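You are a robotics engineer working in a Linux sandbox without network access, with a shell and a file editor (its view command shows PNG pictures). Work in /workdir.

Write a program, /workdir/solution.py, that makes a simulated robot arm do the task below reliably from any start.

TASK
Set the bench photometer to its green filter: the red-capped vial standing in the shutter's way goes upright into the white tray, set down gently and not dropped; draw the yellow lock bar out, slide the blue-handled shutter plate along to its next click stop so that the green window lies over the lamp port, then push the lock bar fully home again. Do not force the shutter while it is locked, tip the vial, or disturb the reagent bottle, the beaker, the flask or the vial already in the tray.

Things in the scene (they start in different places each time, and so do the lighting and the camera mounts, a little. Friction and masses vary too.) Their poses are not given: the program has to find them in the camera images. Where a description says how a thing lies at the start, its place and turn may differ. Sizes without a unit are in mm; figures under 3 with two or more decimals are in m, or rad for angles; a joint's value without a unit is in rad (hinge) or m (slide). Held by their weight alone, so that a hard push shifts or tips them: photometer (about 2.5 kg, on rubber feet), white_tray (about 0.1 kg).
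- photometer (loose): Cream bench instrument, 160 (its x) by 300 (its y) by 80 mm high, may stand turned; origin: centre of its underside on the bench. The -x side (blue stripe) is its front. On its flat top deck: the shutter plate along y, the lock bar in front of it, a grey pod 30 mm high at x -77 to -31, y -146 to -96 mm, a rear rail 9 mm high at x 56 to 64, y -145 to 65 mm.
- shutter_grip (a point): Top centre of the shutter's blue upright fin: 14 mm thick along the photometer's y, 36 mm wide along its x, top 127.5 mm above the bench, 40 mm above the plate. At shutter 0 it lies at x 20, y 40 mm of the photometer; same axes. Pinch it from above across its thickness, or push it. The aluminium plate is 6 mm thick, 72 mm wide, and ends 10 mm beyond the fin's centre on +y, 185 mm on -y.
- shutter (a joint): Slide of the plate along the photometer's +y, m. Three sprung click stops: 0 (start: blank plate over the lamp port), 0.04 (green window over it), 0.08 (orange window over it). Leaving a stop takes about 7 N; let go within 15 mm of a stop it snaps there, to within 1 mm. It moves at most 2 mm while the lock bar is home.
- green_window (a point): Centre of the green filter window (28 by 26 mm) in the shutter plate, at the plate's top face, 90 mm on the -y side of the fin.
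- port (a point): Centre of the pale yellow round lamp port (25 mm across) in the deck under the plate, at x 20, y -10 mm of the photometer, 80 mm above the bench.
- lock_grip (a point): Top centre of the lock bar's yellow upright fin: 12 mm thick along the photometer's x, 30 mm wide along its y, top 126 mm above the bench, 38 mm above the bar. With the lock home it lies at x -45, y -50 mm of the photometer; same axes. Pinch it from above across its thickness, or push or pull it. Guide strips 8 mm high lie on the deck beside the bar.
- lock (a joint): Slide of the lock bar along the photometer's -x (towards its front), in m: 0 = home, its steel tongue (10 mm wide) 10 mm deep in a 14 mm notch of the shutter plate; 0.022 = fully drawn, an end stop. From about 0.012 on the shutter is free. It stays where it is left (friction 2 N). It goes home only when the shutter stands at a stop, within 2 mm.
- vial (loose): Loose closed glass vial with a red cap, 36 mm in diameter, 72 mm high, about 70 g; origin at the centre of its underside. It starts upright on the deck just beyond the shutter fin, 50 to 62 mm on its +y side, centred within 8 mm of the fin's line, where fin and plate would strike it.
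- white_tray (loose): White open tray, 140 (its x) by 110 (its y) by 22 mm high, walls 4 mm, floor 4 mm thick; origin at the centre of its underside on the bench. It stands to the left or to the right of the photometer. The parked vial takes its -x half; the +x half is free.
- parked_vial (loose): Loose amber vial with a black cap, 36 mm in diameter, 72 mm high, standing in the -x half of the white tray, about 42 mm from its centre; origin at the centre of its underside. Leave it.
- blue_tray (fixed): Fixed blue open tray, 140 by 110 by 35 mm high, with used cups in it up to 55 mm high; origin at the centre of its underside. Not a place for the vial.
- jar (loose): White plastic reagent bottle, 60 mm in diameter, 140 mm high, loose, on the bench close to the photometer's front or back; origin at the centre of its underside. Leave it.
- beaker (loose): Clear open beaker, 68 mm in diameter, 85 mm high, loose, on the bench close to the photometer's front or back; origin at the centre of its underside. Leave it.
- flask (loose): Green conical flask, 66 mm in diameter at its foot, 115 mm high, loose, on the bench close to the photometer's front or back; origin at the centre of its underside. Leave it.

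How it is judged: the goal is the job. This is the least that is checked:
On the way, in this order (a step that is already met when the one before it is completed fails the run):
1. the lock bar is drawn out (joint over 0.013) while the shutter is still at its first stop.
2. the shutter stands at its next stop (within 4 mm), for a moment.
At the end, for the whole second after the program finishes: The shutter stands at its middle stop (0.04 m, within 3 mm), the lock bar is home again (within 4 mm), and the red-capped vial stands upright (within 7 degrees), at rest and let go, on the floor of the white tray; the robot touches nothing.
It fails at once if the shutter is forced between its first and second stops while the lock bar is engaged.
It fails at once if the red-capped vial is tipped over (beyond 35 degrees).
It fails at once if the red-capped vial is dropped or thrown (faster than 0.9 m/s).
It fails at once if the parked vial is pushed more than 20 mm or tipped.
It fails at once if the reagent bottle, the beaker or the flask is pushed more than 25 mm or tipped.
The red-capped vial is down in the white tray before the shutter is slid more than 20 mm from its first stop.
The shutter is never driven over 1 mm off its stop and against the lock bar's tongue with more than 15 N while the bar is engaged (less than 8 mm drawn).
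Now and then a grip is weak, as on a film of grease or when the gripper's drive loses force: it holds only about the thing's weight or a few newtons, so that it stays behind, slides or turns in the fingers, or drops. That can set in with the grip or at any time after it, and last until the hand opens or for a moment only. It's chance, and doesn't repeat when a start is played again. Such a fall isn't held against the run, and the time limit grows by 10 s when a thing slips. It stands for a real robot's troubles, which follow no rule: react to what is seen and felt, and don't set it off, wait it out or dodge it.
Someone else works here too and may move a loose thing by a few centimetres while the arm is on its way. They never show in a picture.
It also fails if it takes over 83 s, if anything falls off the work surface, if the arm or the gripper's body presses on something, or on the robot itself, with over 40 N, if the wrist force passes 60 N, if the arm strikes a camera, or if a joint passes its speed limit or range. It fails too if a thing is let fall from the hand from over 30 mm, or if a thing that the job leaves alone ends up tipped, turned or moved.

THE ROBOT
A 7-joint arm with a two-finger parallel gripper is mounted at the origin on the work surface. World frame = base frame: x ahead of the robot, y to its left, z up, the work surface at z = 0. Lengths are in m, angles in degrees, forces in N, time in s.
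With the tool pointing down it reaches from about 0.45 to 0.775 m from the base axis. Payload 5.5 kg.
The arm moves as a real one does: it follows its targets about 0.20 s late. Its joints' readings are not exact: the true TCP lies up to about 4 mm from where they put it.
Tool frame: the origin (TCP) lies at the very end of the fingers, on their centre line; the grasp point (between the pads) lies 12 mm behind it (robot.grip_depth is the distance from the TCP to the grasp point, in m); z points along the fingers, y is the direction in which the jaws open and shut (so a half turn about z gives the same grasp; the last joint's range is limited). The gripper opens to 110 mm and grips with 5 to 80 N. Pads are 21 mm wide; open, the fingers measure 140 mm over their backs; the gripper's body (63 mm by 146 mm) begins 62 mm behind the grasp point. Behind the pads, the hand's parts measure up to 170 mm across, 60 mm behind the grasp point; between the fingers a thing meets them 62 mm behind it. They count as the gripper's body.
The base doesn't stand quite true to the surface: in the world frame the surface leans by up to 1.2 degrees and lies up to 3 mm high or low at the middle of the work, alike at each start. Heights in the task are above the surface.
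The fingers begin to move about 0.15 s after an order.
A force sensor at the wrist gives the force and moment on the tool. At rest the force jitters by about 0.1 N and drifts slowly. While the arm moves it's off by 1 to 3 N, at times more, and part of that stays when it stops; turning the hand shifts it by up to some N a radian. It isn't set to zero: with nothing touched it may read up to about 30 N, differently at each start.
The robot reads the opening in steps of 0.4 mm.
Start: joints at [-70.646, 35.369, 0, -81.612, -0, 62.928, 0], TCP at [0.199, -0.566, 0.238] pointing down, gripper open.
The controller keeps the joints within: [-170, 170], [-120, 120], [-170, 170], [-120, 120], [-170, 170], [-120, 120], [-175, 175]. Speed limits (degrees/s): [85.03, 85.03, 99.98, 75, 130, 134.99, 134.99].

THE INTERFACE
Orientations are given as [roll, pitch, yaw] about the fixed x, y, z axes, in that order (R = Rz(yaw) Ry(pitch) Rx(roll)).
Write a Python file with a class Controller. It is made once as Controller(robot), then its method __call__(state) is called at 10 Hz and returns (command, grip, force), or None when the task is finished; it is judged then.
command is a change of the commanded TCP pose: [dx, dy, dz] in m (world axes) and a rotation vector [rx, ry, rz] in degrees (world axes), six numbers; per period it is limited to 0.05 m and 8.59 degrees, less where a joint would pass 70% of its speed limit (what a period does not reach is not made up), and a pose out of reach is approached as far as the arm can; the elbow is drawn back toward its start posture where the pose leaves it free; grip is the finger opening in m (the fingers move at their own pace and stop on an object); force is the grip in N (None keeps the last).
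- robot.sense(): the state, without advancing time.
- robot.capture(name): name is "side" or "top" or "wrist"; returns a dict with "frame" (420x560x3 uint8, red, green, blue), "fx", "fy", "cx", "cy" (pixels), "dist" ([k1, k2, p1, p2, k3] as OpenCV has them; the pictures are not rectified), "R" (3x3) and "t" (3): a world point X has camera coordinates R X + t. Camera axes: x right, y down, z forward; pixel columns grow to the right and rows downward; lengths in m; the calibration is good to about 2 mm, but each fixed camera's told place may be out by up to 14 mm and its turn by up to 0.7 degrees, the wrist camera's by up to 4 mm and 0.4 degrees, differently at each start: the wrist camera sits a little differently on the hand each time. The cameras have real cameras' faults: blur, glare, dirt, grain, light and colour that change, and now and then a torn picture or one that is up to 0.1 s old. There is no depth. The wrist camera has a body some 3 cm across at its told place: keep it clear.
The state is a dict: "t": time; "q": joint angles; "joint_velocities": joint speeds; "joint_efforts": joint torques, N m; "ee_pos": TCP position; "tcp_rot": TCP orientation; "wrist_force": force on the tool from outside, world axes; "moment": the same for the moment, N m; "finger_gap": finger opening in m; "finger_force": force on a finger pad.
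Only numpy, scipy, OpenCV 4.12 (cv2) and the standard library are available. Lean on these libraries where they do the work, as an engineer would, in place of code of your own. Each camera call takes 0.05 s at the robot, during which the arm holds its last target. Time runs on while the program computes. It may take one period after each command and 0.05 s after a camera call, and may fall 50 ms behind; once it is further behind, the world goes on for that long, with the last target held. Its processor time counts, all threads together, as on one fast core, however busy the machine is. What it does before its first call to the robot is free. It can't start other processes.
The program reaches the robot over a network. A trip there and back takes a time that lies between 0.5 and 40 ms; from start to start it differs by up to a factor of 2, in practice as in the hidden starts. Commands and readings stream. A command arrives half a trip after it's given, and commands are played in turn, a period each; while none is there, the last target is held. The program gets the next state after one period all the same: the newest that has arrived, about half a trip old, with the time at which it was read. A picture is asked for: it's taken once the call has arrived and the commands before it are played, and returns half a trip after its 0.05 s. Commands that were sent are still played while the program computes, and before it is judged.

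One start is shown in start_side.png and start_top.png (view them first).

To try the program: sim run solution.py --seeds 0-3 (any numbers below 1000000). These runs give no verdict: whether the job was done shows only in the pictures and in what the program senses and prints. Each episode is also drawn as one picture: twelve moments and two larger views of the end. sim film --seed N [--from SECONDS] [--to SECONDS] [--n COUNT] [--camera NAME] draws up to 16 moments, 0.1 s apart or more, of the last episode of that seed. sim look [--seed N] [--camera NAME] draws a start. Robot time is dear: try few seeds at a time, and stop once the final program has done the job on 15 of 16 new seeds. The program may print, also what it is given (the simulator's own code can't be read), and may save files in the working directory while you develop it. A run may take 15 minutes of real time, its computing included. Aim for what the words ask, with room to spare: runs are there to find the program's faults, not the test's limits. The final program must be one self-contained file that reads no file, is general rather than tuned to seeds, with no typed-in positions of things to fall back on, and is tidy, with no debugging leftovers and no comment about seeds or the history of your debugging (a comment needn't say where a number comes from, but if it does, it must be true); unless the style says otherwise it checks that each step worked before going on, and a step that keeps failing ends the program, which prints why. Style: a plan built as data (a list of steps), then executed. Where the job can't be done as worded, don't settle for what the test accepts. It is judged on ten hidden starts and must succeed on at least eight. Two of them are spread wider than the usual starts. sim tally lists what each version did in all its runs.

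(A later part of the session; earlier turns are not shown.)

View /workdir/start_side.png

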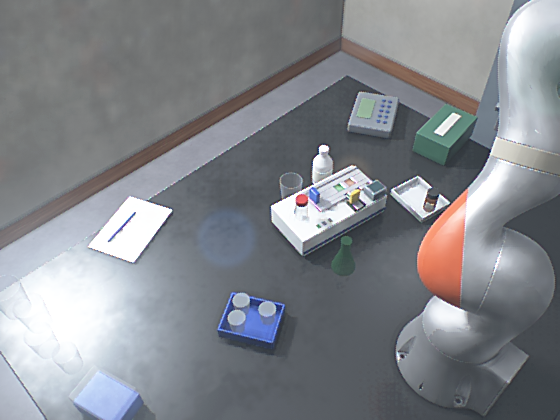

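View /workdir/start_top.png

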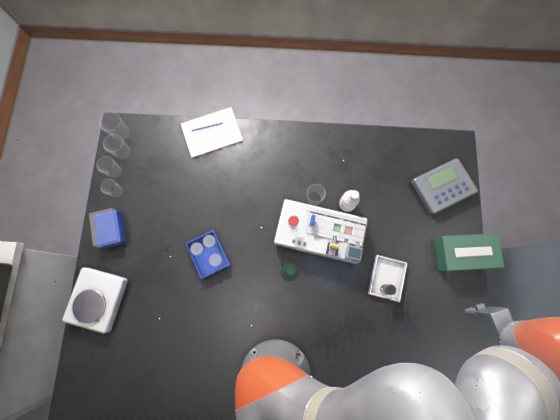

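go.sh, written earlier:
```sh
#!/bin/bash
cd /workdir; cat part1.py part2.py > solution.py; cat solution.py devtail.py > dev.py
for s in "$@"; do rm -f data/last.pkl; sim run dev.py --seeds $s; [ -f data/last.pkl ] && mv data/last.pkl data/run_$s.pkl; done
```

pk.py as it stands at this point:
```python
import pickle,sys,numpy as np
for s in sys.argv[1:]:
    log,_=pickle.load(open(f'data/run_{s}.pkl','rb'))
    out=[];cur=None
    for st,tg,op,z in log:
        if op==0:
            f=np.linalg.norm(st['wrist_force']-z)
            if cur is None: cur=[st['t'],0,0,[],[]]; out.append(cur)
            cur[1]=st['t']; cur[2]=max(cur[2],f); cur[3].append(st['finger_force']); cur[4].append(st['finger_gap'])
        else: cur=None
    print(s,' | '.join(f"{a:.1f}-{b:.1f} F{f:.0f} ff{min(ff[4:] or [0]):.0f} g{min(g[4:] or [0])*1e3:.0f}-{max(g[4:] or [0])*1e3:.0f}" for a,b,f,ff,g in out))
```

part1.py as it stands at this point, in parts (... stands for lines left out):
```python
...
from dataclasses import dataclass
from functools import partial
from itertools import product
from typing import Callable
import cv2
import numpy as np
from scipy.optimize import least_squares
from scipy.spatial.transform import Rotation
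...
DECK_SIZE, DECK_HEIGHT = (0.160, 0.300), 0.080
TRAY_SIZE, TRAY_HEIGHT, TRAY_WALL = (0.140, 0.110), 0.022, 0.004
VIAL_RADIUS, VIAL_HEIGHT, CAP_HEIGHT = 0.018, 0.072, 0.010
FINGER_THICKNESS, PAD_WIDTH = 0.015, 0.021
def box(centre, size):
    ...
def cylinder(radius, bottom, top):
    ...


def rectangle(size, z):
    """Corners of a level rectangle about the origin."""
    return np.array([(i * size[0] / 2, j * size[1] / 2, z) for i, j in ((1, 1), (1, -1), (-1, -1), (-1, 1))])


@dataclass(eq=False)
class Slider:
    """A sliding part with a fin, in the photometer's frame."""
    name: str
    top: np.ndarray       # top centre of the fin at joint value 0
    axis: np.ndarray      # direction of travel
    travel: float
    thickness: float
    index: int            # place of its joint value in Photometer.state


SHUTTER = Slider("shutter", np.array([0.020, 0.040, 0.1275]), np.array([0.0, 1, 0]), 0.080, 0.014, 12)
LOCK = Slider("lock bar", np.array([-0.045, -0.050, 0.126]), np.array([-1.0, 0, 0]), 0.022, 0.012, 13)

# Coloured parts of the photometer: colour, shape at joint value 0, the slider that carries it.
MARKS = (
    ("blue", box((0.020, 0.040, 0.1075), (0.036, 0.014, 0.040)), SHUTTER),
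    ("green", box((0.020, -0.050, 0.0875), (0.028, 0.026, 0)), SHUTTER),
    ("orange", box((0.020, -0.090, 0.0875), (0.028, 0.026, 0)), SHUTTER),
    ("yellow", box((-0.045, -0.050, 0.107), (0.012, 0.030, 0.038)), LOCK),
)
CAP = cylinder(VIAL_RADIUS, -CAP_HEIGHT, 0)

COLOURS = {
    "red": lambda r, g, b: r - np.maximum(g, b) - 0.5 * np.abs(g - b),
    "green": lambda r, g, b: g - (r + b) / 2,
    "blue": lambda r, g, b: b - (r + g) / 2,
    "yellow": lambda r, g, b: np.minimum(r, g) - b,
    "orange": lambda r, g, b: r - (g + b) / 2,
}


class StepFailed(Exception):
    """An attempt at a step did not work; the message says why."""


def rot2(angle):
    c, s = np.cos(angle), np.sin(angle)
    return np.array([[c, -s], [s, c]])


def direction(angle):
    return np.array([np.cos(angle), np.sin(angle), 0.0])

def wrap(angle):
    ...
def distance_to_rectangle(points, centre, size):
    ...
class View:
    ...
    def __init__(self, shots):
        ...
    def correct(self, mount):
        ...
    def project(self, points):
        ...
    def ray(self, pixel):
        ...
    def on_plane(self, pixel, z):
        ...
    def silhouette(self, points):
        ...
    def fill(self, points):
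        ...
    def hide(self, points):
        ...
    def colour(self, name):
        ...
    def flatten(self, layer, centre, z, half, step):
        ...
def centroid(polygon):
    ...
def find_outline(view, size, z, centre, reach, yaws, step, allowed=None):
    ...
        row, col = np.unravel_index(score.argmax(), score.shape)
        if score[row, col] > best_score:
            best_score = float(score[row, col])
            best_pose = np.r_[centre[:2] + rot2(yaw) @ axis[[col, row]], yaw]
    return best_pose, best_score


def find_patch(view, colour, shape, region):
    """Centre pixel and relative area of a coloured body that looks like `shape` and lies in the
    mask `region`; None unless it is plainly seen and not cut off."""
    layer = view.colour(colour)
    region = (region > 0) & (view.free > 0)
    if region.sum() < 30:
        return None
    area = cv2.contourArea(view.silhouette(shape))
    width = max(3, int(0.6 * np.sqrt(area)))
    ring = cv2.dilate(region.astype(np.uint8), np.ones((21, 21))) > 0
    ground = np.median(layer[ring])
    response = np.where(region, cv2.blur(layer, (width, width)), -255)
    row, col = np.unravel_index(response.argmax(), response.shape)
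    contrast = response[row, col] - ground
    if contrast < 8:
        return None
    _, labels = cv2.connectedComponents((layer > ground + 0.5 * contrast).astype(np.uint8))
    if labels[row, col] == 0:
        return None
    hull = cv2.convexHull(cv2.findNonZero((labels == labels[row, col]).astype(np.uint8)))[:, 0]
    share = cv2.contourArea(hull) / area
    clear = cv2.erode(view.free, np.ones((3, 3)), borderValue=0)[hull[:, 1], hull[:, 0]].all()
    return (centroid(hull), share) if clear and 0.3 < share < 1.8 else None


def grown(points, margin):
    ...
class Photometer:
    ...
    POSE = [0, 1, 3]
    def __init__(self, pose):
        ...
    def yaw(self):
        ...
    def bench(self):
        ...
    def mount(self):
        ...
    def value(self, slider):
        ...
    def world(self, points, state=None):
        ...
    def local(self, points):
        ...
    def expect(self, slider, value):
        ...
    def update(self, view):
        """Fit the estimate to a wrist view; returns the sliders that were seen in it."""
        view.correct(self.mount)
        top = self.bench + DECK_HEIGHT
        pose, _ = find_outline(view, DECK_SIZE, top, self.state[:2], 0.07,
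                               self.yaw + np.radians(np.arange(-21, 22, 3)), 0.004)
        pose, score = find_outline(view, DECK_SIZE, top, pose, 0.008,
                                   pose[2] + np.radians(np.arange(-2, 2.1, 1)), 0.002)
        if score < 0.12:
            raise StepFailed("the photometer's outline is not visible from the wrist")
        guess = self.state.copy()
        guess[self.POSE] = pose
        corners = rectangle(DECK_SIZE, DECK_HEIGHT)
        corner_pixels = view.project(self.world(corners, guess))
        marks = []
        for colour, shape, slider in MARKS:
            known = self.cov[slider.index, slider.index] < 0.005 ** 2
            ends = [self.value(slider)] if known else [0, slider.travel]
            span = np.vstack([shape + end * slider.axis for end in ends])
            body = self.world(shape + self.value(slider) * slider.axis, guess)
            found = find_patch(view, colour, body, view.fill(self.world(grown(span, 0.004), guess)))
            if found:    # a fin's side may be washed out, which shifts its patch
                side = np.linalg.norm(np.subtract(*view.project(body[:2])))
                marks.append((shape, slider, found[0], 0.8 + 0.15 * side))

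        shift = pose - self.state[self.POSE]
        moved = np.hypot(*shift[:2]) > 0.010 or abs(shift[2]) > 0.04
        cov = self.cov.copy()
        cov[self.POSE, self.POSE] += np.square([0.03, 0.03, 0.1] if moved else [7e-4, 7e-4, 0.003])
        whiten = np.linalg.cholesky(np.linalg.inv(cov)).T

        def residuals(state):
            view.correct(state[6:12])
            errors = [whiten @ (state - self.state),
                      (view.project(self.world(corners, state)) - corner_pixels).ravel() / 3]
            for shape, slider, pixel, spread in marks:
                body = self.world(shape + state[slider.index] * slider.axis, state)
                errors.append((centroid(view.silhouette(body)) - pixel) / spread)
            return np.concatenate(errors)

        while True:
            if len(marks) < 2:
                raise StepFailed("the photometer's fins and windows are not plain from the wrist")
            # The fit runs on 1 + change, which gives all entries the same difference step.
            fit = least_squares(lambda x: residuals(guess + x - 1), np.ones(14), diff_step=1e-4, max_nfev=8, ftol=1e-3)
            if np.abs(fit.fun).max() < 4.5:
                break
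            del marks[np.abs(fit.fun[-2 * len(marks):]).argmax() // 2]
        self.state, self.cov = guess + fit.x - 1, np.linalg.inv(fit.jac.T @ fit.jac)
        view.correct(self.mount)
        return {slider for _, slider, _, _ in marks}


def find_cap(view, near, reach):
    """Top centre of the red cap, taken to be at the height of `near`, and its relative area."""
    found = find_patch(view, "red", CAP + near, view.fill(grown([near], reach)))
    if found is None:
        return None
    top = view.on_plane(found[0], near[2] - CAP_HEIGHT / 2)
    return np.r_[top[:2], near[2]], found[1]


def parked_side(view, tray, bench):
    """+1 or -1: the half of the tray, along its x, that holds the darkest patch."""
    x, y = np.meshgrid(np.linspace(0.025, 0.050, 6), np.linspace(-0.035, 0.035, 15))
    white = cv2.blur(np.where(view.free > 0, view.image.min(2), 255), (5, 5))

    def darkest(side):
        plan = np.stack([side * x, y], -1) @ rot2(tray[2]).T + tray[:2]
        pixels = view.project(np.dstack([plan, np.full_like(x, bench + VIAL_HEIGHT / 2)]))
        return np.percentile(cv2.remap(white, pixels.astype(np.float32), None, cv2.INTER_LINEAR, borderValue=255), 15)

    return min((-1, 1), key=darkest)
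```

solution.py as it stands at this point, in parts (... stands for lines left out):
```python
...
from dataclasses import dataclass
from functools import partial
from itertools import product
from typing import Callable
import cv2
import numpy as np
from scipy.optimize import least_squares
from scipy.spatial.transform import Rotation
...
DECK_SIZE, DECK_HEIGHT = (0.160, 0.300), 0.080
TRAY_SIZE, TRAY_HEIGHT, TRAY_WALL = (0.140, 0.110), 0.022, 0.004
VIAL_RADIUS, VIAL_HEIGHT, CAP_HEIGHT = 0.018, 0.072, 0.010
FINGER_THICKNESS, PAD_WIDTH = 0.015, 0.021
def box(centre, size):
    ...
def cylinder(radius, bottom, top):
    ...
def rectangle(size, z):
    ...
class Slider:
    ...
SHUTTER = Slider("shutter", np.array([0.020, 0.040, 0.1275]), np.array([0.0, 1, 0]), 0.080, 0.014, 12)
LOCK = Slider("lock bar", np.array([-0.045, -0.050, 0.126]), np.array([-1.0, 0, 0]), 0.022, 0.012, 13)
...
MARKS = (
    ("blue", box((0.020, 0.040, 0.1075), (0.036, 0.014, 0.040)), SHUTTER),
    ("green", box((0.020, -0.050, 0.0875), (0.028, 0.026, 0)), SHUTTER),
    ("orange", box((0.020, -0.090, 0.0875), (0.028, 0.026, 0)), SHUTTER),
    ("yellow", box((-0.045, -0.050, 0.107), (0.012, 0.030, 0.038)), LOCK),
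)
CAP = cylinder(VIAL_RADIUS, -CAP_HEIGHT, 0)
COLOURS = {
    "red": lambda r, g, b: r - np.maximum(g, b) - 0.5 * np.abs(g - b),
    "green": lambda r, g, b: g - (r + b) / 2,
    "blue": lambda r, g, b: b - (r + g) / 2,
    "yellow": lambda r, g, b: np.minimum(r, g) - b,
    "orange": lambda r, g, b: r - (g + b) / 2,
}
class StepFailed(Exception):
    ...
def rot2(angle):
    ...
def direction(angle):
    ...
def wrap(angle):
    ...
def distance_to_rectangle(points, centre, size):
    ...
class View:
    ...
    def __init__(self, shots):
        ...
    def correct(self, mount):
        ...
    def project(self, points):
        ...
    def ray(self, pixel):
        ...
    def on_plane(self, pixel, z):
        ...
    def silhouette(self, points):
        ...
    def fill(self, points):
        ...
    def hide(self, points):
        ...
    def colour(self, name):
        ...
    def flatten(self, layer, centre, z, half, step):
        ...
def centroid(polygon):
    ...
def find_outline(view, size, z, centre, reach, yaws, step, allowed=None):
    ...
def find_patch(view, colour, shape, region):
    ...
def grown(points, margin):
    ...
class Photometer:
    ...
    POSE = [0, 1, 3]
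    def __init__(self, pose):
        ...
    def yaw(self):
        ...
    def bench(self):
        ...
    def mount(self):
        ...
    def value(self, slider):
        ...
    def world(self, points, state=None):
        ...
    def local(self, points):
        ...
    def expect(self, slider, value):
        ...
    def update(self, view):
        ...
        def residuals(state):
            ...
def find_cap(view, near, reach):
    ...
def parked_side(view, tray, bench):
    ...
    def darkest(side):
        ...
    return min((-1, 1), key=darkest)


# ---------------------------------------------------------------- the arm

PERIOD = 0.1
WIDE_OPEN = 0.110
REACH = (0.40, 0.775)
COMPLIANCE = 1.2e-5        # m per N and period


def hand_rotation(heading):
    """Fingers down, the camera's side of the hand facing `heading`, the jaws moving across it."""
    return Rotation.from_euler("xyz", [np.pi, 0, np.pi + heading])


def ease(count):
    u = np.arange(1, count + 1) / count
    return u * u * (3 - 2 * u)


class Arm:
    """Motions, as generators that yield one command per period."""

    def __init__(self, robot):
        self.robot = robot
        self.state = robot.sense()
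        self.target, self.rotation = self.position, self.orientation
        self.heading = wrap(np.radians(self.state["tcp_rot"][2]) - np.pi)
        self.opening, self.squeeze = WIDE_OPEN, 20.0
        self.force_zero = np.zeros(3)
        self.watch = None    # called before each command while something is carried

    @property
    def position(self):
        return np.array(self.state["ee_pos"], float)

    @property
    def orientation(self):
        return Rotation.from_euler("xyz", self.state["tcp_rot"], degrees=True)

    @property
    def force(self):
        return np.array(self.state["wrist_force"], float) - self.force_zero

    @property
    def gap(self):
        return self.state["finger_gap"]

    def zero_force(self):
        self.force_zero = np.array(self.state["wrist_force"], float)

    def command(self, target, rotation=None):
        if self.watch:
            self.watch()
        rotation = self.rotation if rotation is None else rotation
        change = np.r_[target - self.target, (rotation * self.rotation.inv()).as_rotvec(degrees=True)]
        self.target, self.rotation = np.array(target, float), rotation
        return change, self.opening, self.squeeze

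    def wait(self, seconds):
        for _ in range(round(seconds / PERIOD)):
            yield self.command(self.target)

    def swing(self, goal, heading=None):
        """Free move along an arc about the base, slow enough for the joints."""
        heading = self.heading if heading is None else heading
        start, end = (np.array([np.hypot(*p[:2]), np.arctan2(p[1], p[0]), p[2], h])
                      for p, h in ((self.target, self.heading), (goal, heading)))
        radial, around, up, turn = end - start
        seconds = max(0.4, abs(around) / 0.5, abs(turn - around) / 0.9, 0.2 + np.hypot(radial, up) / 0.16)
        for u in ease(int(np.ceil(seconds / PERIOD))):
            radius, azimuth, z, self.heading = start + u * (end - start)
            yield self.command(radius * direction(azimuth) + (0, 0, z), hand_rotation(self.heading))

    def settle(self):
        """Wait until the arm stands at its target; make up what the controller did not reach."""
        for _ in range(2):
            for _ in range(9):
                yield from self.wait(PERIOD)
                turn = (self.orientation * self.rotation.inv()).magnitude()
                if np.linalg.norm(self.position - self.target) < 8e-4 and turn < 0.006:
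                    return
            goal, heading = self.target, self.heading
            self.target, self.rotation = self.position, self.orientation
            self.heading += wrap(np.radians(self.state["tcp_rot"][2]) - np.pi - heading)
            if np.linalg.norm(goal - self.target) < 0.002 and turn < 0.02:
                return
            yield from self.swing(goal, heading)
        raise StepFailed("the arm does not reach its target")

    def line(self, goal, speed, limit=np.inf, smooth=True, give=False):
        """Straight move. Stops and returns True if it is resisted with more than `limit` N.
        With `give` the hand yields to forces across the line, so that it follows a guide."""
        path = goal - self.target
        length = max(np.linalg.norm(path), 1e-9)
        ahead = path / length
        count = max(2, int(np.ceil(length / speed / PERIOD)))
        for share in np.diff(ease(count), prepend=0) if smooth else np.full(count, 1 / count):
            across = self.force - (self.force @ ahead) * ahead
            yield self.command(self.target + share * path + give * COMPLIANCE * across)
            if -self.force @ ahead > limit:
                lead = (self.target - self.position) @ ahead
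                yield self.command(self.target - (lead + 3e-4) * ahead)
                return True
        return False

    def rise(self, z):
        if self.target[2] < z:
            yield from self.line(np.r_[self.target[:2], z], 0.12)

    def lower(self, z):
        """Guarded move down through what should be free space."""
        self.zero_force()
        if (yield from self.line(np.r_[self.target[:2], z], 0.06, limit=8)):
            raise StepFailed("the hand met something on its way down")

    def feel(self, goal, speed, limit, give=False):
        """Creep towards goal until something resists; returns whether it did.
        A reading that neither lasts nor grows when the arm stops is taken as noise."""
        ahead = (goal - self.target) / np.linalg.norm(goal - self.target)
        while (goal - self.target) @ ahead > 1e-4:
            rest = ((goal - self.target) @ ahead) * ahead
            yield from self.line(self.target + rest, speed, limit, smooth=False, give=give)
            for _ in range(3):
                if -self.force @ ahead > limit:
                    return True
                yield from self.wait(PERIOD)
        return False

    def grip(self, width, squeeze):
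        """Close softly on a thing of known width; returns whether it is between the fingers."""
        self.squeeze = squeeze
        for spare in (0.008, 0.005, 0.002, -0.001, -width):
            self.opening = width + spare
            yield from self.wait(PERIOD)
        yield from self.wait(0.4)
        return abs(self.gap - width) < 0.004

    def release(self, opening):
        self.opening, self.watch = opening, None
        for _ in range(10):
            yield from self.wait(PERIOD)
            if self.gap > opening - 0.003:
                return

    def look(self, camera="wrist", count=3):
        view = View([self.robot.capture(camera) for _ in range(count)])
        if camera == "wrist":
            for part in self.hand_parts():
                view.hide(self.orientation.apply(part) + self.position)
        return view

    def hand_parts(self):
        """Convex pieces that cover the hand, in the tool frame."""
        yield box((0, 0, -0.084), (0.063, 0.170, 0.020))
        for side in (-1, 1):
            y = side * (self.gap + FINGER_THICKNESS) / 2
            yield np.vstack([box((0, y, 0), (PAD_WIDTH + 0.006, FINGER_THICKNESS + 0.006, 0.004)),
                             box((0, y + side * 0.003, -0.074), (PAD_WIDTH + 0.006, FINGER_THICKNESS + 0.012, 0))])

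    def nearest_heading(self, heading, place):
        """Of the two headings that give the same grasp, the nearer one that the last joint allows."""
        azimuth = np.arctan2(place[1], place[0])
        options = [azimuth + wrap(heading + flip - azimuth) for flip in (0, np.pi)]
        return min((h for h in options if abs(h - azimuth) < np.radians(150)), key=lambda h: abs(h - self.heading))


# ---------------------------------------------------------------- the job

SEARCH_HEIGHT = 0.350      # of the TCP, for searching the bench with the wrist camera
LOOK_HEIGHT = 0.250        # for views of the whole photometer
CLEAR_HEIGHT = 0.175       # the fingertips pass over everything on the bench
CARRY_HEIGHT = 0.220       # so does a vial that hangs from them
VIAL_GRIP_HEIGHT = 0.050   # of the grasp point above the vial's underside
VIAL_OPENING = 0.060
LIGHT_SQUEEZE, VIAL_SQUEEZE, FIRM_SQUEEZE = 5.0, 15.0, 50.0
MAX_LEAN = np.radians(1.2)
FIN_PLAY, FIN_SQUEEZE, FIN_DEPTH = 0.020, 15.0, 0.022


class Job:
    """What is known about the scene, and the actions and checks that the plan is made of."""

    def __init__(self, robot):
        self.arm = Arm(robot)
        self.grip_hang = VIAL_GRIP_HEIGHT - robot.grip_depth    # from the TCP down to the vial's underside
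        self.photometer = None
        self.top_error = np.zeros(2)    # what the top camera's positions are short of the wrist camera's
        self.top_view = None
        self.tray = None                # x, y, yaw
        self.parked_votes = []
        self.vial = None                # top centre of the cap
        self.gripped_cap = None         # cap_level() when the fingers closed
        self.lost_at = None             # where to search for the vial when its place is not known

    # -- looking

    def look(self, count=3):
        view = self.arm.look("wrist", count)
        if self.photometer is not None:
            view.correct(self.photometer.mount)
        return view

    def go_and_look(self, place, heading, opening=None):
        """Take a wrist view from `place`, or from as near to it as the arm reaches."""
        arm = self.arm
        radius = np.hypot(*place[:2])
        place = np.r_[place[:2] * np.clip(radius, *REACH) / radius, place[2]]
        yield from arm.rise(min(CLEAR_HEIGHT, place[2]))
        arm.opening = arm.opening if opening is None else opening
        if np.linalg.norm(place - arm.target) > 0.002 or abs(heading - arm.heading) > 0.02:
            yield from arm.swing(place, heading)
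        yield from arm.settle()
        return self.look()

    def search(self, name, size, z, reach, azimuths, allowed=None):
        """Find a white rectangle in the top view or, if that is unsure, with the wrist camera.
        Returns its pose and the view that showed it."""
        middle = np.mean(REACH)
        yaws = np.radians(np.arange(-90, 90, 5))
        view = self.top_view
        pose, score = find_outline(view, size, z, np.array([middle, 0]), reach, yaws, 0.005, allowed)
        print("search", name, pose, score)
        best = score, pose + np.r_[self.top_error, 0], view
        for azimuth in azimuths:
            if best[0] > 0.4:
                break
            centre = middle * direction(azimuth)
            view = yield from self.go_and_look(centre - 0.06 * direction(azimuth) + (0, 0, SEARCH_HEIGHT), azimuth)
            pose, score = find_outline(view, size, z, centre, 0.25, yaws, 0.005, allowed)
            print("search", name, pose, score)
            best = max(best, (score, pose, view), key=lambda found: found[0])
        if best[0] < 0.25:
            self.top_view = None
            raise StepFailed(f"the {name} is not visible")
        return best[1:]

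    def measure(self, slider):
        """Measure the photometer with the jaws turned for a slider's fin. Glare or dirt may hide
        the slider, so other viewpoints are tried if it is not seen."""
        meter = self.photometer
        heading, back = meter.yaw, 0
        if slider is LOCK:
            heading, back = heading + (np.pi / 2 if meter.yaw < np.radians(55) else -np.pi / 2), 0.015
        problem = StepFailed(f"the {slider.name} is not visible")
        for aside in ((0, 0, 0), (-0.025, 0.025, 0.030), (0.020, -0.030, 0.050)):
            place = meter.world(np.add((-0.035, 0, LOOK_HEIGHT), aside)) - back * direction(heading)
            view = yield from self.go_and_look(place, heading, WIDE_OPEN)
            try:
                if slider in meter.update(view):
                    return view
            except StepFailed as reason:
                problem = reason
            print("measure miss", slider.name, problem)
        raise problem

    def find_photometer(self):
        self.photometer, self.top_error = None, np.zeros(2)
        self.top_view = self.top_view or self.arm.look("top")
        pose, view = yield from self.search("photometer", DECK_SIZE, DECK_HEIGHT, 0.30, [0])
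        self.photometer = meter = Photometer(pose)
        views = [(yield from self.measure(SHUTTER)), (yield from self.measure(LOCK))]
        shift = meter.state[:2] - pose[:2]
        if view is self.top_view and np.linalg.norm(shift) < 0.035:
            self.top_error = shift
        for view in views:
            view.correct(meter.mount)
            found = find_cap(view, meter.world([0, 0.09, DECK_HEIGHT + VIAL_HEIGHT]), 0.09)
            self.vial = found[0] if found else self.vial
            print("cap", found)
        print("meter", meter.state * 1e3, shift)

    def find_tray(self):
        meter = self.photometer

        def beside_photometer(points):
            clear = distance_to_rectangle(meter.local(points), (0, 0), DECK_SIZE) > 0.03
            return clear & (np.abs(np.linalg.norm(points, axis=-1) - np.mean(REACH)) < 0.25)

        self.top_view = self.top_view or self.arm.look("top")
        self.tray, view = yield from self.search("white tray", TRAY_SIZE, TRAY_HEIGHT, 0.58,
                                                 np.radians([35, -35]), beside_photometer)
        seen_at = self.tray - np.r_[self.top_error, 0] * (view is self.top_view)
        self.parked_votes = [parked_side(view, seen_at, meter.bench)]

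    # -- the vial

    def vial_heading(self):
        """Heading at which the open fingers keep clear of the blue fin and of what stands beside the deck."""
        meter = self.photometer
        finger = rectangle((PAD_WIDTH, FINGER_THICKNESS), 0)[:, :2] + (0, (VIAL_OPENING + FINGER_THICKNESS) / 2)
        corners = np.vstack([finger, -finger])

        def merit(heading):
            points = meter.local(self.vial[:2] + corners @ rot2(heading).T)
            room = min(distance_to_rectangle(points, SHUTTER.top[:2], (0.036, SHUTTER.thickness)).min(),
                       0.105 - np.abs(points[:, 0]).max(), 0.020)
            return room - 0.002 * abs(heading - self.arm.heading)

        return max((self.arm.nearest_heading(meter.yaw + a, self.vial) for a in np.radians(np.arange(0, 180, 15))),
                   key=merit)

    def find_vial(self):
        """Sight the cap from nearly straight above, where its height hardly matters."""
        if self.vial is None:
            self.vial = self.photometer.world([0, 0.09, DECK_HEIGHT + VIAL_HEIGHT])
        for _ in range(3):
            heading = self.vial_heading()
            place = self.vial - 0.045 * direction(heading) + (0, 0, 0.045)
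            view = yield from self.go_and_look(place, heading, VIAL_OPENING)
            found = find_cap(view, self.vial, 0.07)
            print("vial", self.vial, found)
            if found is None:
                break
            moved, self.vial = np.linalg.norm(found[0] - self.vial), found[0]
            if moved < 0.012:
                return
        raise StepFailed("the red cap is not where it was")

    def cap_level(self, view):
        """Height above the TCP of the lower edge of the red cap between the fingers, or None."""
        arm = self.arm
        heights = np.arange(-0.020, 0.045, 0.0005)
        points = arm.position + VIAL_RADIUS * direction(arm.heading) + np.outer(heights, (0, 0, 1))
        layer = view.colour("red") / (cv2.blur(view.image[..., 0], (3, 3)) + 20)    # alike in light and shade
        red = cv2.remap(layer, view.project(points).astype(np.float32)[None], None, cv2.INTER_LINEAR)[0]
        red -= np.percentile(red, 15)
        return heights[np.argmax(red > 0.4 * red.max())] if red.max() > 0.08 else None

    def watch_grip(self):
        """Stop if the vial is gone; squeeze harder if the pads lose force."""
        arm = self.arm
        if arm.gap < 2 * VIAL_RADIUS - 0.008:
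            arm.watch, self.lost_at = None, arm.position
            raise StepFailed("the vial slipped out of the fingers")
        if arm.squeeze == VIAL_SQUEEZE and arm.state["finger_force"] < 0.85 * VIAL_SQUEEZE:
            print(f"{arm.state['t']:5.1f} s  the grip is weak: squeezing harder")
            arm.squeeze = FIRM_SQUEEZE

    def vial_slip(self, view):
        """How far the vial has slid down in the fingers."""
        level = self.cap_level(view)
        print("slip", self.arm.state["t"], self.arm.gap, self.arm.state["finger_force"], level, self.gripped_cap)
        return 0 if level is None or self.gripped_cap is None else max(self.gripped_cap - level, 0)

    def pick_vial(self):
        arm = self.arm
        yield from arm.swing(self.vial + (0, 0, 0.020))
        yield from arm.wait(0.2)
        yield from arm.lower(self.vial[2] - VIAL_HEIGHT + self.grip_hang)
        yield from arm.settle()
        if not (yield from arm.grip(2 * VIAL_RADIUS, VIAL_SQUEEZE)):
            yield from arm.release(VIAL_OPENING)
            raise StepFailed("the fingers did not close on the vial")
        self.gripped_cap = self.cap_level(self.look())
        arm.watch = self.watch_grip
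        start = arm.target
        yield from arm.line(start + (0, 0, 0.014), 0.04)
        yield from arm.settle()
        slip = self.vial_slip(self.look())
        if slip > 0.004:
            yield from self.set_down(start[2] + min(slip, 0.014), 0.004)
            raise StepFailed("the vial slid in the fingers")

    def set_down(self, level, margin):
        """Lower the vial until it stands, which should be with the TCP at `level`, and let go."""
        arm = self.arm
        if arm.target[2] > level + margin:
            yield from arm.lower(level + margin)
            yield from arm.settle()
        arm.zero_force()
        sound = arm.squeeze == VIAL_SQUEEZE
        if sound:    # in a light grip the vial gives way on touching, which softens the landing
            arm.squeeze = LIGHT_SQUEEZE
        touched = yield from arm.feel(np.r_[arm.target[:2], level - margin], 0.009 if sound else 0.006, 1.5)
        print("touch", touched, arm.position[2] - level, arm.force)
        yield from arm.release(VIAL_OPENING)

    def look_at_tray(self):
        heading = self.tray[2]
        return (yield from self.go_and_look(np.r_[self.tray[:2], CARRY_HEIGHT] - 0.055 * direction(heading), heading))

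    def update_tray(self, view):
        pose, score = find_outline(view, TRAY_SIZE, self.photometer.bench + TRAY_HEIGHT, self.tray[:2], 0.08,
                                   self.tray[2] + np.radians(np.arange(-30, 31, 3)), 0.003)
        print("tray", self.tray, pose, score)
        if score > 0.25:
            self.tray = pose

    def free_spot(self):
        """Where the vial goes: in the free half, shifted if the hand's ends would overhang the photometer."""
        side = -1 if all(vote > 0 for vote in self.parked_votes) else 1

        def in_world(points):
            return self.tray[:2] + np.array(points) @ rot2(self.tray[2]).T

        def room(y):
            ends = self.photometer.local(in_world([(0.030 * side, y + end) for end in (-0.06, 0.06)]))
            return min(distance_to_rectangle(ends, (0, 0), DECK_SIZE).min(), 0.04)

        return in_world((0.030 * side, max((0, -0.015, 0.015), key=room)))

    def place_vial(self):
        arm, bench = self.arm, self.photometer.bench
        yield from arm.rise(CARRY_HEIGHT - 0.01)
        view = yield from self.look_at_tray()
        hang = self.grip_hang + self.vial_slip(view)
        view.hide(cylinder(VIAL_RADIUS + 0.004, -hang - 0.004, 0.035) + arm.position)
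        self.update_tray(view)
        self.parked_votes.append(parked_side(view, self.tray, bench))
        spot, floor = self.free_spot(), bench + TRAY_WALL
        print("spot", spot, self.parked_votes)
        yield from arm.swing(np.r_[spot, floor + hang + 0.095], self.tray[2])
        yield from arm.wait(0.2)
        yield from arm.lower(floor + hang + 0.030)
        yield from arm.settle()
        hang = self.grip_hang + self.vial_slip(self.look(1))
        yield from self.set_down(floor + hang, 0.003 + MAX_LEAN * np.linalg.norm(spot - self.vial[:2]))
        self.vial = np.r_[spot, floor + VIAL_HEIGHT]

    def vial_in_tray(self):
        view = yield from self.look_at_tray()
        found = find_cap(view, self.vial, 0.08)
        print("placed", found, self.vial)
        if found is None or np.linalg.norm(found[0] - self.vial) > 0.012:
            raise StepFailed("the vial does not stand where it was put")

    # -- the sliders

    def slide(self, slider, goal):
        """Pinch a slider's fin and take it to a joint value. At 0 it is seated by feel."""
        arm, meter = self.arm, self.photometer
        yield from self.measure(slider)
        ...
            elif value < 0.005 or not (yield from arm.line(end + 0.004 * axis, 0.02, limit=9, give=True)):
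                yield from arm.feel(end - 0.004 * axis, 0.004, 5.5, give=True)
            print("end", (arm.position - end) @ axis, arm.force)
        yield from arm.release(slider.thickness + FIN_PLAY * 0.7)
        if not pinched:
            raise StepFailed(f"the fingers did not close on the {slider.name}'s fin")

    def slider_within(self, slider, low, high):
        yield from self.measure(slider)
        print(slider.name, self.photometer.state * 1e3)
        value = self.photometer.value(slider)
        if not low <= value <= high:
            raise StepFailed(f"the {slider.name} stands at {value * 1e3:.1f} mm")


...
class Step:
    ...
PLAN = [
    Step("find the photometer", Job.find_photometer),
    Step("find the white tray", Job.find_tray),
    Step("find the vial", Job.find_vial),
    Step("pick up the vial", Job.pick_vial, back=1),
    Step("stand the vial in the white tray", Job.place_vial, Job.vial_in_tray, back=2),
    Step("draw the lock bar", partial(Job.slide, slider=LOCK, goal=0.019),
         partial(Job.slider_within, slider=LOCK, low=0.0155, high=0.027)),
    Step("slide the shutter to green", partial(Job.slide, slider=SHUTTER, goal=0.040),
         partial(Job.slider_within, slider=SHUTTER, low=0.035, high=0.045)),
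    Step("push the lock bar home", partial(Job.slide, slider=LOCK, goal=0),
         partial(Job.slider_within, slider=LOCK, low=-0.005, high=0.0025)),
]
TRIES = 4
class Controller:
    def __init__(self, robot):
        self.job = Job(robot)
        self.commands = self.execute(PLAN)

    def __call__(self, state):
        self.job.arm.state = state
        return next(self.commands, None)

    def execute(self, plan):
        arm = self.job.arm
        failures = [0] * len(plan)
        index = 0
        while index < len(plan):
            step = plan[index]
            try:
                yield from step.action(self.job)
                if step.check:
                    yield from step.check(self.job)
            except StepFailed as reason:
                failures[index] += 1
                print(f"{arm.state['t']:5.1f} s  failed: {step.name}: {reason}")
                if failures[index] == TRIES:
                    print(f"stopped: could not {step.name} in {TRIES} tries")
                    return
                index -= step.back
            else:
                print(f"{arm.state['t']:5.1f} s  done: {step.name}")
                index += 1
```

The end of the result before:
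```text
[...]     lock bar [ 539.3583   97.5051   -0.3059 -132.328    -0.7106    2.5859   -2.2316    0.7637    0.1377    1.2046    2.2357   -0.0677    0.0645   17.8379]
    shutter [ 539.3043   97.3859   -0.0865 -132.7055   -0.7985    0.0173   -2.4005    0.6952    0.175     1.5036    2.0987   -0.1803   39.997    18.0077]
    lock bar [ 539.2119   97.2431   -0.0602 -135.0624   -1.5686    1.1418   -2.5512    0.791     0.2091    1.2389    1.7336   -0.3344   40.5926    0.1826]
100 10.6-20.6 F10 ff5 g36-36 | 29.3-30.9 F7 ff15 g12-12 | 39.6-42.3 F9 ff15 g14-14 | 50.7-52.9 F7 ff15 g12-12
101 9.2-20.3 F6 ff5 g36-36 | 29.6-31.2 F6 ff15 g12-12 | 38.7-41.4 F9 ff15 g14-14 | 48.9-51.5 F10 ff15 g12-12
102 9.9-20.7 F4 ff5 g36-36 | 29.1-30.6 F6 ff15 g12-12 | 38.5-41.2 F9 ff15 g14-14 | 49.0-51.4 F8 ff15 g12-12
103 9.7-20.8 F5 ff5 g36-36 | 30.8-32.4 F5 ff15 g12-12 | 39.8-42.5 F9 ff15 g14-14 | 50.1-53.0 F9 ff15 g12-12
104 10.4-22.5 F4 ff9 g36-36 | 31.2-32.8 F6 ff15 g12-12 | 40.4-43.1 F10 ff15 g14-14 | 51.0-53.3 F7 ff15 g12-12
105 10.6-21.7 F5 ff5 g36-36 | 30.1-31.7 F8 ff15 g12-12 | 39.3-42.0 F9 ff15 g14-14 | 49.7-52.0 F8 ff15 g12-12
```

```bash
cd /workdir; cat > mv.py <<'E'
from part1 import *
import pickle,sys,re
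txt=open(sys.argv[1]).read()
for blk in re.split(r'\nseed (?=\d+: )','\n'+txt)[1:]:
    s=int(blk.split(':')[0]); log,sh=pickle.load(open(f'data/run_{s}.pkl','rb'))
    v=View([c for n,c,_ in sh if n=='top'][:3])
    g=next(st for st,tg,op,z in log if op==0)['ee_pos']
    f=find_cap(v,np.r_[g[:2],.152],.08)
    m=re.search(r'meter \[.*\] \[(.*)\]',blk)
    print(s,f and ((g[:2]-f[0][:2])*1e3).round(0),m and m.group(1))
E
python3 mv.py log1.txt; python3 - <<'E'
import sys; sys.path.insert(0,'/workdir')
from part1 import *
import pickle
for s in (2,0,18,14,7):
    log,sh=pickle.load(open(f'/workdir/data/run_{s}.pkl','rb'))
    v=View([c for n,c,_ in sh if n=='top'][:3])
    g=next(st for st,tg,op,z in log if op==0)['ee_pos']
    f=find_cap(v,np.r_[g[:2],.152],.08); print(s,f and ((g[:2]-f[0][:2])*1e3).round(0))
E
```

```text
100 [ 5. 20.] 0.005 0.019
101 [3. 2.] 0.0053 0.0034
102 [-13.  -7.] -0.0118 -0.0103
103 [  1. -20.]  0.0063 -0.0231
104 [15. -5.]  0.0201 -0.0046
105 [-12. -13.] -0.012  -0.0153
2 [-12.  -1.]
0 [-9. -0.]
18 [-4. -9.]
14 [  5. -13.]
7 [4. 5.]
```

```bash
cd /workdir; python3 - <<'E'
import re
s=open('part2.py').read()
def rep(a,b):
    global s
    assert s.count(a)==1,a
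    s=s.replace(a,b)
def between(a,b,new):
    global s
    i=s.index(a); j=s.index(b,i); s=s[:i]+new+s[j:]
s=re.sub(r'\n *print\("[^\n]*','',s)
rep('''                if -self.force @ ahead > limit:
                    return True
                yield from self.wait(PERIOD)
''','''                yield from self.wait(PERIOD)
                if -self.force @ ahead > limit:
                    return True
''')
rep('''        """Creep towards goal until something resists; returns whether it did.
        A reading that neither lasts nor grows when the arm stops is taken as noise."""''','''        """Creep towards goal until something resists. A force that does not last is taken as noise."""''')
rep('''                    return True
        return False

    def grip''','''                    return

    def grip''')
rep("LIGHT_SQUEEZE, VIAL_SQUEEZE, FIRM_SQUEEZE = 5.0, 15.0, 50.0","LIGHT_SQUEEZE, VIAL_SQUEEZE = 5.0, 15.0")
rep('''        self.vial = None                # top centre of the cap
''','''        self.vial = None                # top centre of the cap; None while its place is not known
        self.last_seen = None           # where to search for it then
''')
rep('''        self.lost_at = None             # where to search for the vial when its place is not known
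''','''        self.regripped = False
''')
rep('''            heading, back = heading + (np.pi / 2 if meter.yaw < np.radians(55) else -np.pi / 2), 0.015
''','''            fin = meter.world(LOCK.top)
            wound = meter.yaw - np.arctan2(fin[1], fin[0]) > np.radians(52)    # spare the last joint
            heading, back = heading + (-np.pi / 2 if wound else np.pi / 2), 0.015
''')
between("        for view in views:\n","\n    def find_tray",'''        self.last_seen = meter.world([0, 0.09, DECK_HEIGHT + VIAL_HEIGHT])    # the free end of the deck
        for view in views:
            view.correct(meter.mount)
            found = find_cap(view, self.last_seen, 0.09)
            self.vial = self.vial if found is None else found
''')
between("    def vial_heading","    def cap_level",'''    def holds_vial(self):
        return self.arm.watch is not None

    def vial_in_tray(self):
        if self.vial is None or self.vial[2] > self.photometer.bench + DECK_HEIGHT + VIAL_HEIGHT / 2:
            return False
        inside = np.abs((self.vial[:2] - self.tray[:2]) @ rot2(self.tray[2]))
        return not self.holds_vial() and bool((inside < np.array(TRAY_SIZE) / 2 - VIAL_RADIUS / 2).all())

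    def vial_taken(self):
        return self.holds_vial() or self.vial_in_tray()

    def lose_vial(self, near, reason):
        self.vial, self.last_seen = None, near
        raise StepFailed(reason)

    def vial_heading(self):
        """Heading with room for the hand around the vial and, among those, little turning."""
        meter = self.photometer
        on_deck = distance_to_rectangle(meter.local(self.vial), (0, 0), DECK_SIZE) == 0
        finger = rectangle((PAD_WIDTH, FINGER_THICKNESS), 0)[:, :2] + (0, (VIAL_OPENING + FINGER_THICKNESS) / 2)
        corners = np.vstack([finger, -finger]) if on_deck else rectangle(HAND_SIZE, 0)[:, :2]

        def merit(heading):
            points = meter.local(self.vial[:2] + corners @ rot2(heading).T)
            if on_deck:    # clear of the blue fin, and of the bottles before and behind the photometer
                room = min(distance_to_rectangle(points, SHUTTER.top[:2], (0.036, SHUTTER.thickness)).min(),
                           DECK_SIZE[0] / 2 + 0.025 - np.abs(points[:, 0]).max())
            else:
                room = (np.abs(points) - np.array(DECK_SIZE) / 2).max(1).min()
            return min(room, 0.020) - 0.002 * abs(heading - self.arm.heading)

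        turns = meter.yaw + np.radians(np.arange(0, 180, 15))
        return max((self.arm.nearest_heading(turn, self.vial) for turn in turns), key=merit)

    def search_vial(self):
        """Triangulate the cap from two high views; its height tells whether the vial still stands."""
        arm, meter = self.arm, self.photometer
        near = np.r_[self.last_seen[:2], meter.bench + VIAL_HEIGHT + DECK_HEIGHT / 2]
        sights = []
        for aside in (-0.05, 0.05):
            place = near + aside * direction(arm.heading + np.pi / 2) - 0.04 * direction(arm.heading)
            view = yield from self.go_and_look(np.r_[place[:2], 0.30], arm.heading, WIDE_OPEN)
            region = 1 - view.fill(meter.world(grown(ORANGE_WINDOW, 0.005)))
            found = find_patch(view, "red", CAP + near, region, least=0.1)
            if found is None:
                raise StepFailed("the red cap is not visible")
            sights.append((view.eye, view.ray(found)))
        across = [np.eye(3) - np.outer(ray, ray) for _, ray in sights]
        cap = np.linalg.solve(sum(across), sum(a @ eye for a, (eye, _) in zip(across, sights)))
        on_deck = distance_to_rectangle(meter.local(cap), (0, 0), DECK_SIZE) == 0
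        top = meter.bench + on_deck * DECK_HEIGHT + VIAL_HEIGHT
        if abs(cap[2] + CAP_HEIGHT / 2 - top) > 0.022:
            raise JobLost("the vial is no longer upright, and this program cannot stand it up")
        self.vial = np.r_[cap[:2], top]
        self.update_tray(view)

    def find_vial(self):
        """Sight the cap from nearly straight above, where its height hardly matters."""
        if self.vial is None:
            yield from self.search_vial()
        for _ in range(3):
            if self.vial_in_tray():
                return
            heading = self.vial_heading()
            place = np.r_[self.vial[:2], CLEAR_HEIGHT + 0.022] - 0.045 * direction(heading)
            view = yield from self.go_and_look(place, heading, VIAL_OPENING)
            found = find_cap(view, self.vial, 0.07)
            if found is None:
                break
            moved, self.vial = np.linalg.norm(found - self.vial), found
            if moved < 0.012:
                return
        self.lose_vial(self.vial, "the red cap is not where it was")

''')
between("    def watch_grip","    def vial_slip",'''    def watch_grip(self):
        arm = self.arm
        if arm.gap < 2 * VIAL_RADIUS - 0.008:
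            arm.watch = None
            self.lose_vial(arm.position, "the vial slipped out of the fingers")

    def grip_is_weak(self):
        return self.arm.state["finger_force"] < 0.85 * self.arm.squeeze

''')
between("    def pick_vial","    def look_at_tray",'''    def pick_vial(self):
        """Grip the vial and lift it a little; if it slides or the grip feels weak, put it back."""
        arm = self.arm
        yield from arm.swing(np.r_[self.vial[:2], CLEAR_HEIGHT])
        yield from arm.wait(0.2)
        yield from arm.lower(self.vial[2] - VIAL_HEIGHT + self.grip_hang)
        yield from arm.settle()
        if not (yield from arm.grip(2 * VIAL_RADIUS, VIAL_SQUEEZE)):
            yield from arm.release(VIAL_OPENING)
            raise StepFailed("the fingers did not close on the vial")
        self.gripped_cap = self.cap_level(self.look())
        arm.watch = self.watch_grip
        start, lift = arm.target, 0.014
        yield from arm.line(start + (0, 0, lift), 0.04)
        yield from arm.settle()
        slip = min(self.vial_slip(self.look()), lift)
        if slip > 0.005 or (self.grip_is_weak() and not self.regripped):
            self.regripped = True
            yield from self.set_down(start[2] + slip, 0.003)
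            raise StepFailed("the grip on the vial is weak")

    def set_down(self, level, margin):
        """Lower the vial until it stands, which should be with the TCP within `margin` of `level`, and let go."""
        arm = self.arm
        if arm.target[2] > level + margin:
            yield from arm.lower(level + margin)
            yield from arm.settle()
        arm.zero_force()
        if not self.grip_is_weak():    # in a light grip the vial gives way on touching, which softens the landing
            arm.squeeze = LIGHT_SQUEEZE
        yield from arm.feel(np.r_[arm.target[:2], level - margin - 0.003], 0.009, 1.5)
        yield from arm.release(VIAL_OPENING)

''')
rep('''        view = yield from self.look_at_tray()
        hang =''','''        view = yield from self.look_at_tray()
        hang =''')
between("    def vial_in_tray(self):\n        view","    # -- the sliders",'''    def check_vial_placed(self):
        """A vial that leans or has fallen shows its cap away from where it was let go."""
        view = yield from self.look_at_tray()
        self.update_tray(view)
        found = find_cap(view, self.vial, 0.08)
        if found is None or np.linalg.norm(found - self.vial) > 0.008 or not self.vial_in_tray():
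            self.lose_vial(self.vial, "the vial does not stand where it was put")

''')
rep('''        arm, bench = self.arm, self.photometer.bench
        yield from arm.rise(CARRY''','''        arm, bench = self.arm, self.photometer.bench
        arm.squeeze = VIAL_SQUEEZE
        yield from arm.rise(CARRY''')
rep("def slider_within","def check_slider")
rep("REACH = (0.40, 0.775)\n","REACH = (0.40, 0.775)\nHAND_SIZE = (0.063, 0.170)\n")
rep("(0.063, 0.170, 0.020)","(*HAND_SIZE, 0.020)")
between("@dataclass\nclass Step","TRIES = 4",'''@dataclass
class Step:
    name: str
    action: Callable
    check: Callable = None     # for actions that do not check themselves
    unless: Callable = None    # the step is passed over if this is already so
    back: int = 0              # how many steps to go back when this one fails


PLAN = [
    Step("find the photometer", Job.find_photometer),
    Step("find the white tray", Job.find_tray),
    Step("find the vial", Job.find_vial, unless=Job.vial_taken),
    Step("pick up the vial", Job.pick_vial, unless=Job.vial_taken, back=1),
    Step("stand the vial in the white tray", Job.place_vial, Job.check_vial_placed, unless=Job.vial_in_tray, back=2),
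    Step("draw the lock bar", partial(Job.slide, slider=LOCK, goal=0.0195),
         partial(Job.check_slider, slider=LOCK, low=0.015, high=0.027)),
    Step("slide the shutter to green", partial(Job.slide, slider=SHUTTER, goal=0.040),
         partial(Job.check_slider, slider=SHUTTER, low=0.035, high=0.045)),
    Step("push the lock bar home", partial(Job.slide, slider=LOCK, goal=0),
         partial(Job.check_slider, slider=LOCK, low=-0.005, high=0.003)),
]
''')
s=s[:s.index("    def execute")]+'''    def execute(self, plan):
        job = self.job
        failures = [0] * len(plan)
        index = 0
        while index < len(plan):
            step = plan[index]
            try:
                if not (step.unless and step.unless(job)):
                    yield from step.action(job)
                    if step.check:
                        yield from step.check(job)
            except StepFailed as reason:
                failures[index] += 1
                if failures[index] == TRIES or isinstance(reason, JobLost):
                    print(f"stopped at '{step.name}': {reason}")
                    return
                print(f"{job.arm.state['t']:5.1f} s  failed: {step.name}: {reason}")
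                index -= step.back
            else:
                print(f"{job.arm.state['t']:5.1f} s  done: {step.name}")
                index += 1
'''
open('part2.py','w').write(s)

s=open('part1.py').read()
rep('''# Coloured parts''','''ORANGE_WINDOW = box((0.020, -0.090, 0.0875), (0.028, 0.026, 0))

# Coloured parts''')
rep('''("orange", box((0.020, -0.090, 0.0875), (0.028, 0.026, 0)), SHUTTER)''','''("orange", ORANGE_WINDOW, SHUTTER)''')
rep('''the message says why."""
''','''the message says why."""


class JobLost(StepFailed):
    """A failure that trying again cannot mend."""
''')
rep('''def find_patch(view, colour, shape, region):
    """Centre pixel and relative area of a coloured body that looks like `shape` and lies in the
    mask `region`; None unless it is plainly seen and not cut off."""''','''def find_patch(view, colour, shape, region, least=0.3):
    """Centre pixel of a coloured body that lies in the mask `region`; None unless it is plainly
    seen, not cut off, and shows at least the share `least` of the area that `shape` would."""''')
rep("return (centroid(hull), share) if clear and 0.3 < share < 1.8 else None","return centroid(hull) if clear and least < share < 1.8 else None")
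rep("            if found:    # a fin's","            if found is not None:    # a fin's")
rep("slider, found[0], 0.8","slider, found, 0.8")
between("def find_cap","\n\ndef parked_side",'''def find_cap(view, near, reach):
    """Top centre of the red cap of an upright vial, taken to be at the height of `near`; or None."""
    pixel = find_patch(view, "red", CAP + near, view.fill(grown([near], reach)), least=0.5)
    if pixel is None:
        return None
    return view.on_plane(pixel, near[2] - CAP_HEIGHT / 2) + (0, 0, CAP_HEIGHT / 2)
''')
open('part1.py','w').write(s)

s=open('devtail.py').read()
s+='''
import os as _o
_F=open('data/fault.txt').read().split() if _o.path.exists('data/fault.txt') else []
_cs=Job.check_slider
def _w(name,show):
    f=getattr(Job,name)
    def g(job,*a,**k):
        r=f(job,*a,**k); print('  dbg',name,show(job,r)); return r
    setattr(Job,name,g)
_w('vial_slip',lambda j,r:(round(r*1e3,1),round(j.arm.state['finger_force'],1)))
_w('update_tray',lambda j,r:j.tray)
_u=Photometer.update
def _upd(m,v):
    try: r=_u(m,v)
    except StepFailed as e: print('  dbg MISS',e); raise
    print('  dbg meter',len(r),(m.state[[0,1,2,3,12,13]]*1e3).round(1)); return r
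Photometer.update=_upd
_rel=Arm.release
def _r(a,o):
    print('  dbg release z',round(a.position[2]*1e3,1),a.force.round(1)); return _rel(a,o)
Arm.release=_r
_cmd=Arm.command
_S={}
def _c(a,t,r=None):
    ch,op,sq=_cmd(a,t,r); T=a.state['t']; p=a.position
    for f in _F:
        trig={'lift':a.watch and .128<p[2]<.16,'tray':a.watch and p[2]<.068,'carry':a.watch and p[2]>.2 and abs(p[1])>.25,
              'lock':op==0 and abs(a.gap-.012)<.001,'shutter':op==0 and abs(a.gap-.014)<.001}.get(f)
        if trig and f not in _S: _S[f]=T; print('  dbg INJECT',f,T)
        if f in _S and op==0:
            if f in('lock','shutter'):
                if T-_S[f]<4: op=.045 if f=='lock' else .1
            elif T-_S[f]<.35: op=.041
    return ch,op,sq
Arm.command=_c
'''
open('devtail.py','w').write(s)
E
echo "lift tray lock" > data/fault.txt; ./go.sh 16; echo "carry" > data/fault.txt; ./go.sh 31; rm data/fault.txt
```

```text
seed 16: ran (67.49 s, 0.15 s of it while the program computed)
  peaks (forces smoothed over 0.04 s; joint_speed as a share of its limit): {'wrist_N': 28.12, 'joint_speed': 0.53}
  printed:
      dbg meter 2 [660.5  87.1   1.  330.4   0.    0. ]
      dbg meter 2 [663.5  87.4   1.3 329.9   0.1   0. ]
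      5.8 s  done: find the photometer
      5.8 s  done: find the white tray
      7.5 s  done: find the vial
      dbg INJECT lift 11.3
      dbg vial_slip (np.float64(11.5), 0.4)
      dbg release z 131.1 [-2.6 -0.8 17.4]
     12.8 s  failed: pick up the vial: the grip on the vial is weak
     14.1 s  done: find the vial
      dbg vial_slip (0.0, 14.9)
     18.1 s  done: pick up the vial
      dbg vial_slip (np.float64(1.5), 14.9)
      dbg update_tray [ 0.371  -0.2356 -0.2618]
      dbg vial_slip (np.float64(0.0), 14.9)
      dbg INJECT tray 25.875
      dbg release z 54.6 [-0.5  0.9  9.4]
      dbg update_tray [ 0.371  -0.2356 -0.2618]
     29.4 s  done: stand the vial in the white tray
      dbg meter 2 [663.4  87.5   1.5 329.    0.1   0.1]
      dbg INJECT lock 36.225
      dbg release z 105.7 [ 0.1 -0.  -0.1]
     36.6 s  failed: draw the lock bar: the fingers did not close on the lock bar's fin
      dbg meter 2 [662.9  87.3   1.6 329.1   0.1   0.1]
      dbg release z 105.7 [ 2.4 -0.5 -2.6]
      dbg meter 2 [662.8  87.3   1.7 328.4   0.2  19.6]
    lock bar [662.8084  87.3051   1.7278 328.3538  -5.1682   1.3472   0.3485  -2.0875  -0.1443  -2.069   -0.5348   0.1089   0.154   19.6413]
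     45.1 s  done: draw the lock bar
      dbg meter 2 [662.9  87.    1.7 328.3   0.2  20.2]
      dbg release z 106.8 [-2.1  3.5 -0.2]
      dbg meter 2 [663.2  87.1   1.8 327.9  40.8  20.4]
    shutter [663.1881  87.0572   1.7904 327.8836  -5.6989  -3.5657   0.2973  -2.2437  -0.1731  -1.3344  -0.4122   0.1309  40.8221  20.4391]
     55.5 s  done: slide the shutter to green
      dbg meter 2 [663.3  87.1   1.9 327.3  40.9  20.1]
      dbg release z 106.5 [-8.2 -2.1  4.5]
      dbg meter 2 [662.9  86.8   2.1 326.8  41.    0.5]
    lock bar [662.8664  86.8206   2.1004 326.7827  -6.0416  -0.8926   0.256   -2.2657  -0.0988  -1.3176  -0.619    0.0848  40.9965   0.5361]
     65.9 s  done: push the lock bar home
seed 16 drawn, picture: /workdir/pics/film_18_16.png
1 run
seed 31: ran (19.06 s, 0.14 s of it while the program computed)
  peaks (forces smoothed over 0.04 s; joint_speed as a share of its limit): {'wrist_N': 1.88, 'joint_speed': 0.5}
  printed:
      dbg meter 2 [653.1 -14.    0.6 106.9   0.1   0. ]
      dbg meter 2 [651.9 -10.4   0.9 107.9   0.1   0.1]
      5.7 s  done: find the photometer
      5.7 s  done: find the white tray
      7.3 s  done: find the vial
      dbg vial_slip (0.0, 14.9)
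     11.4 s  done: pick up the vial
      dbg INJECT carry 14.0667
      dbg vial_slip (0.0, 0.0)
      dbg update_tray [ 0.3411 -0.2546  0.1222]
     15.0 s  failed: stand the vial in the white tray: the vial slipped out of the fingers
     16.3 s  failed: find the vial: the red cap is not visible
     16.7 s  failed: find the vial: the red cap is not visible
     17.1 s  failed: find the vial: the red cap is not visible
    stopped at 'find the vial': the red cap is not visible
seed 31 drawn, picture: /workdir/pics/film_19_31.png
1 run
```

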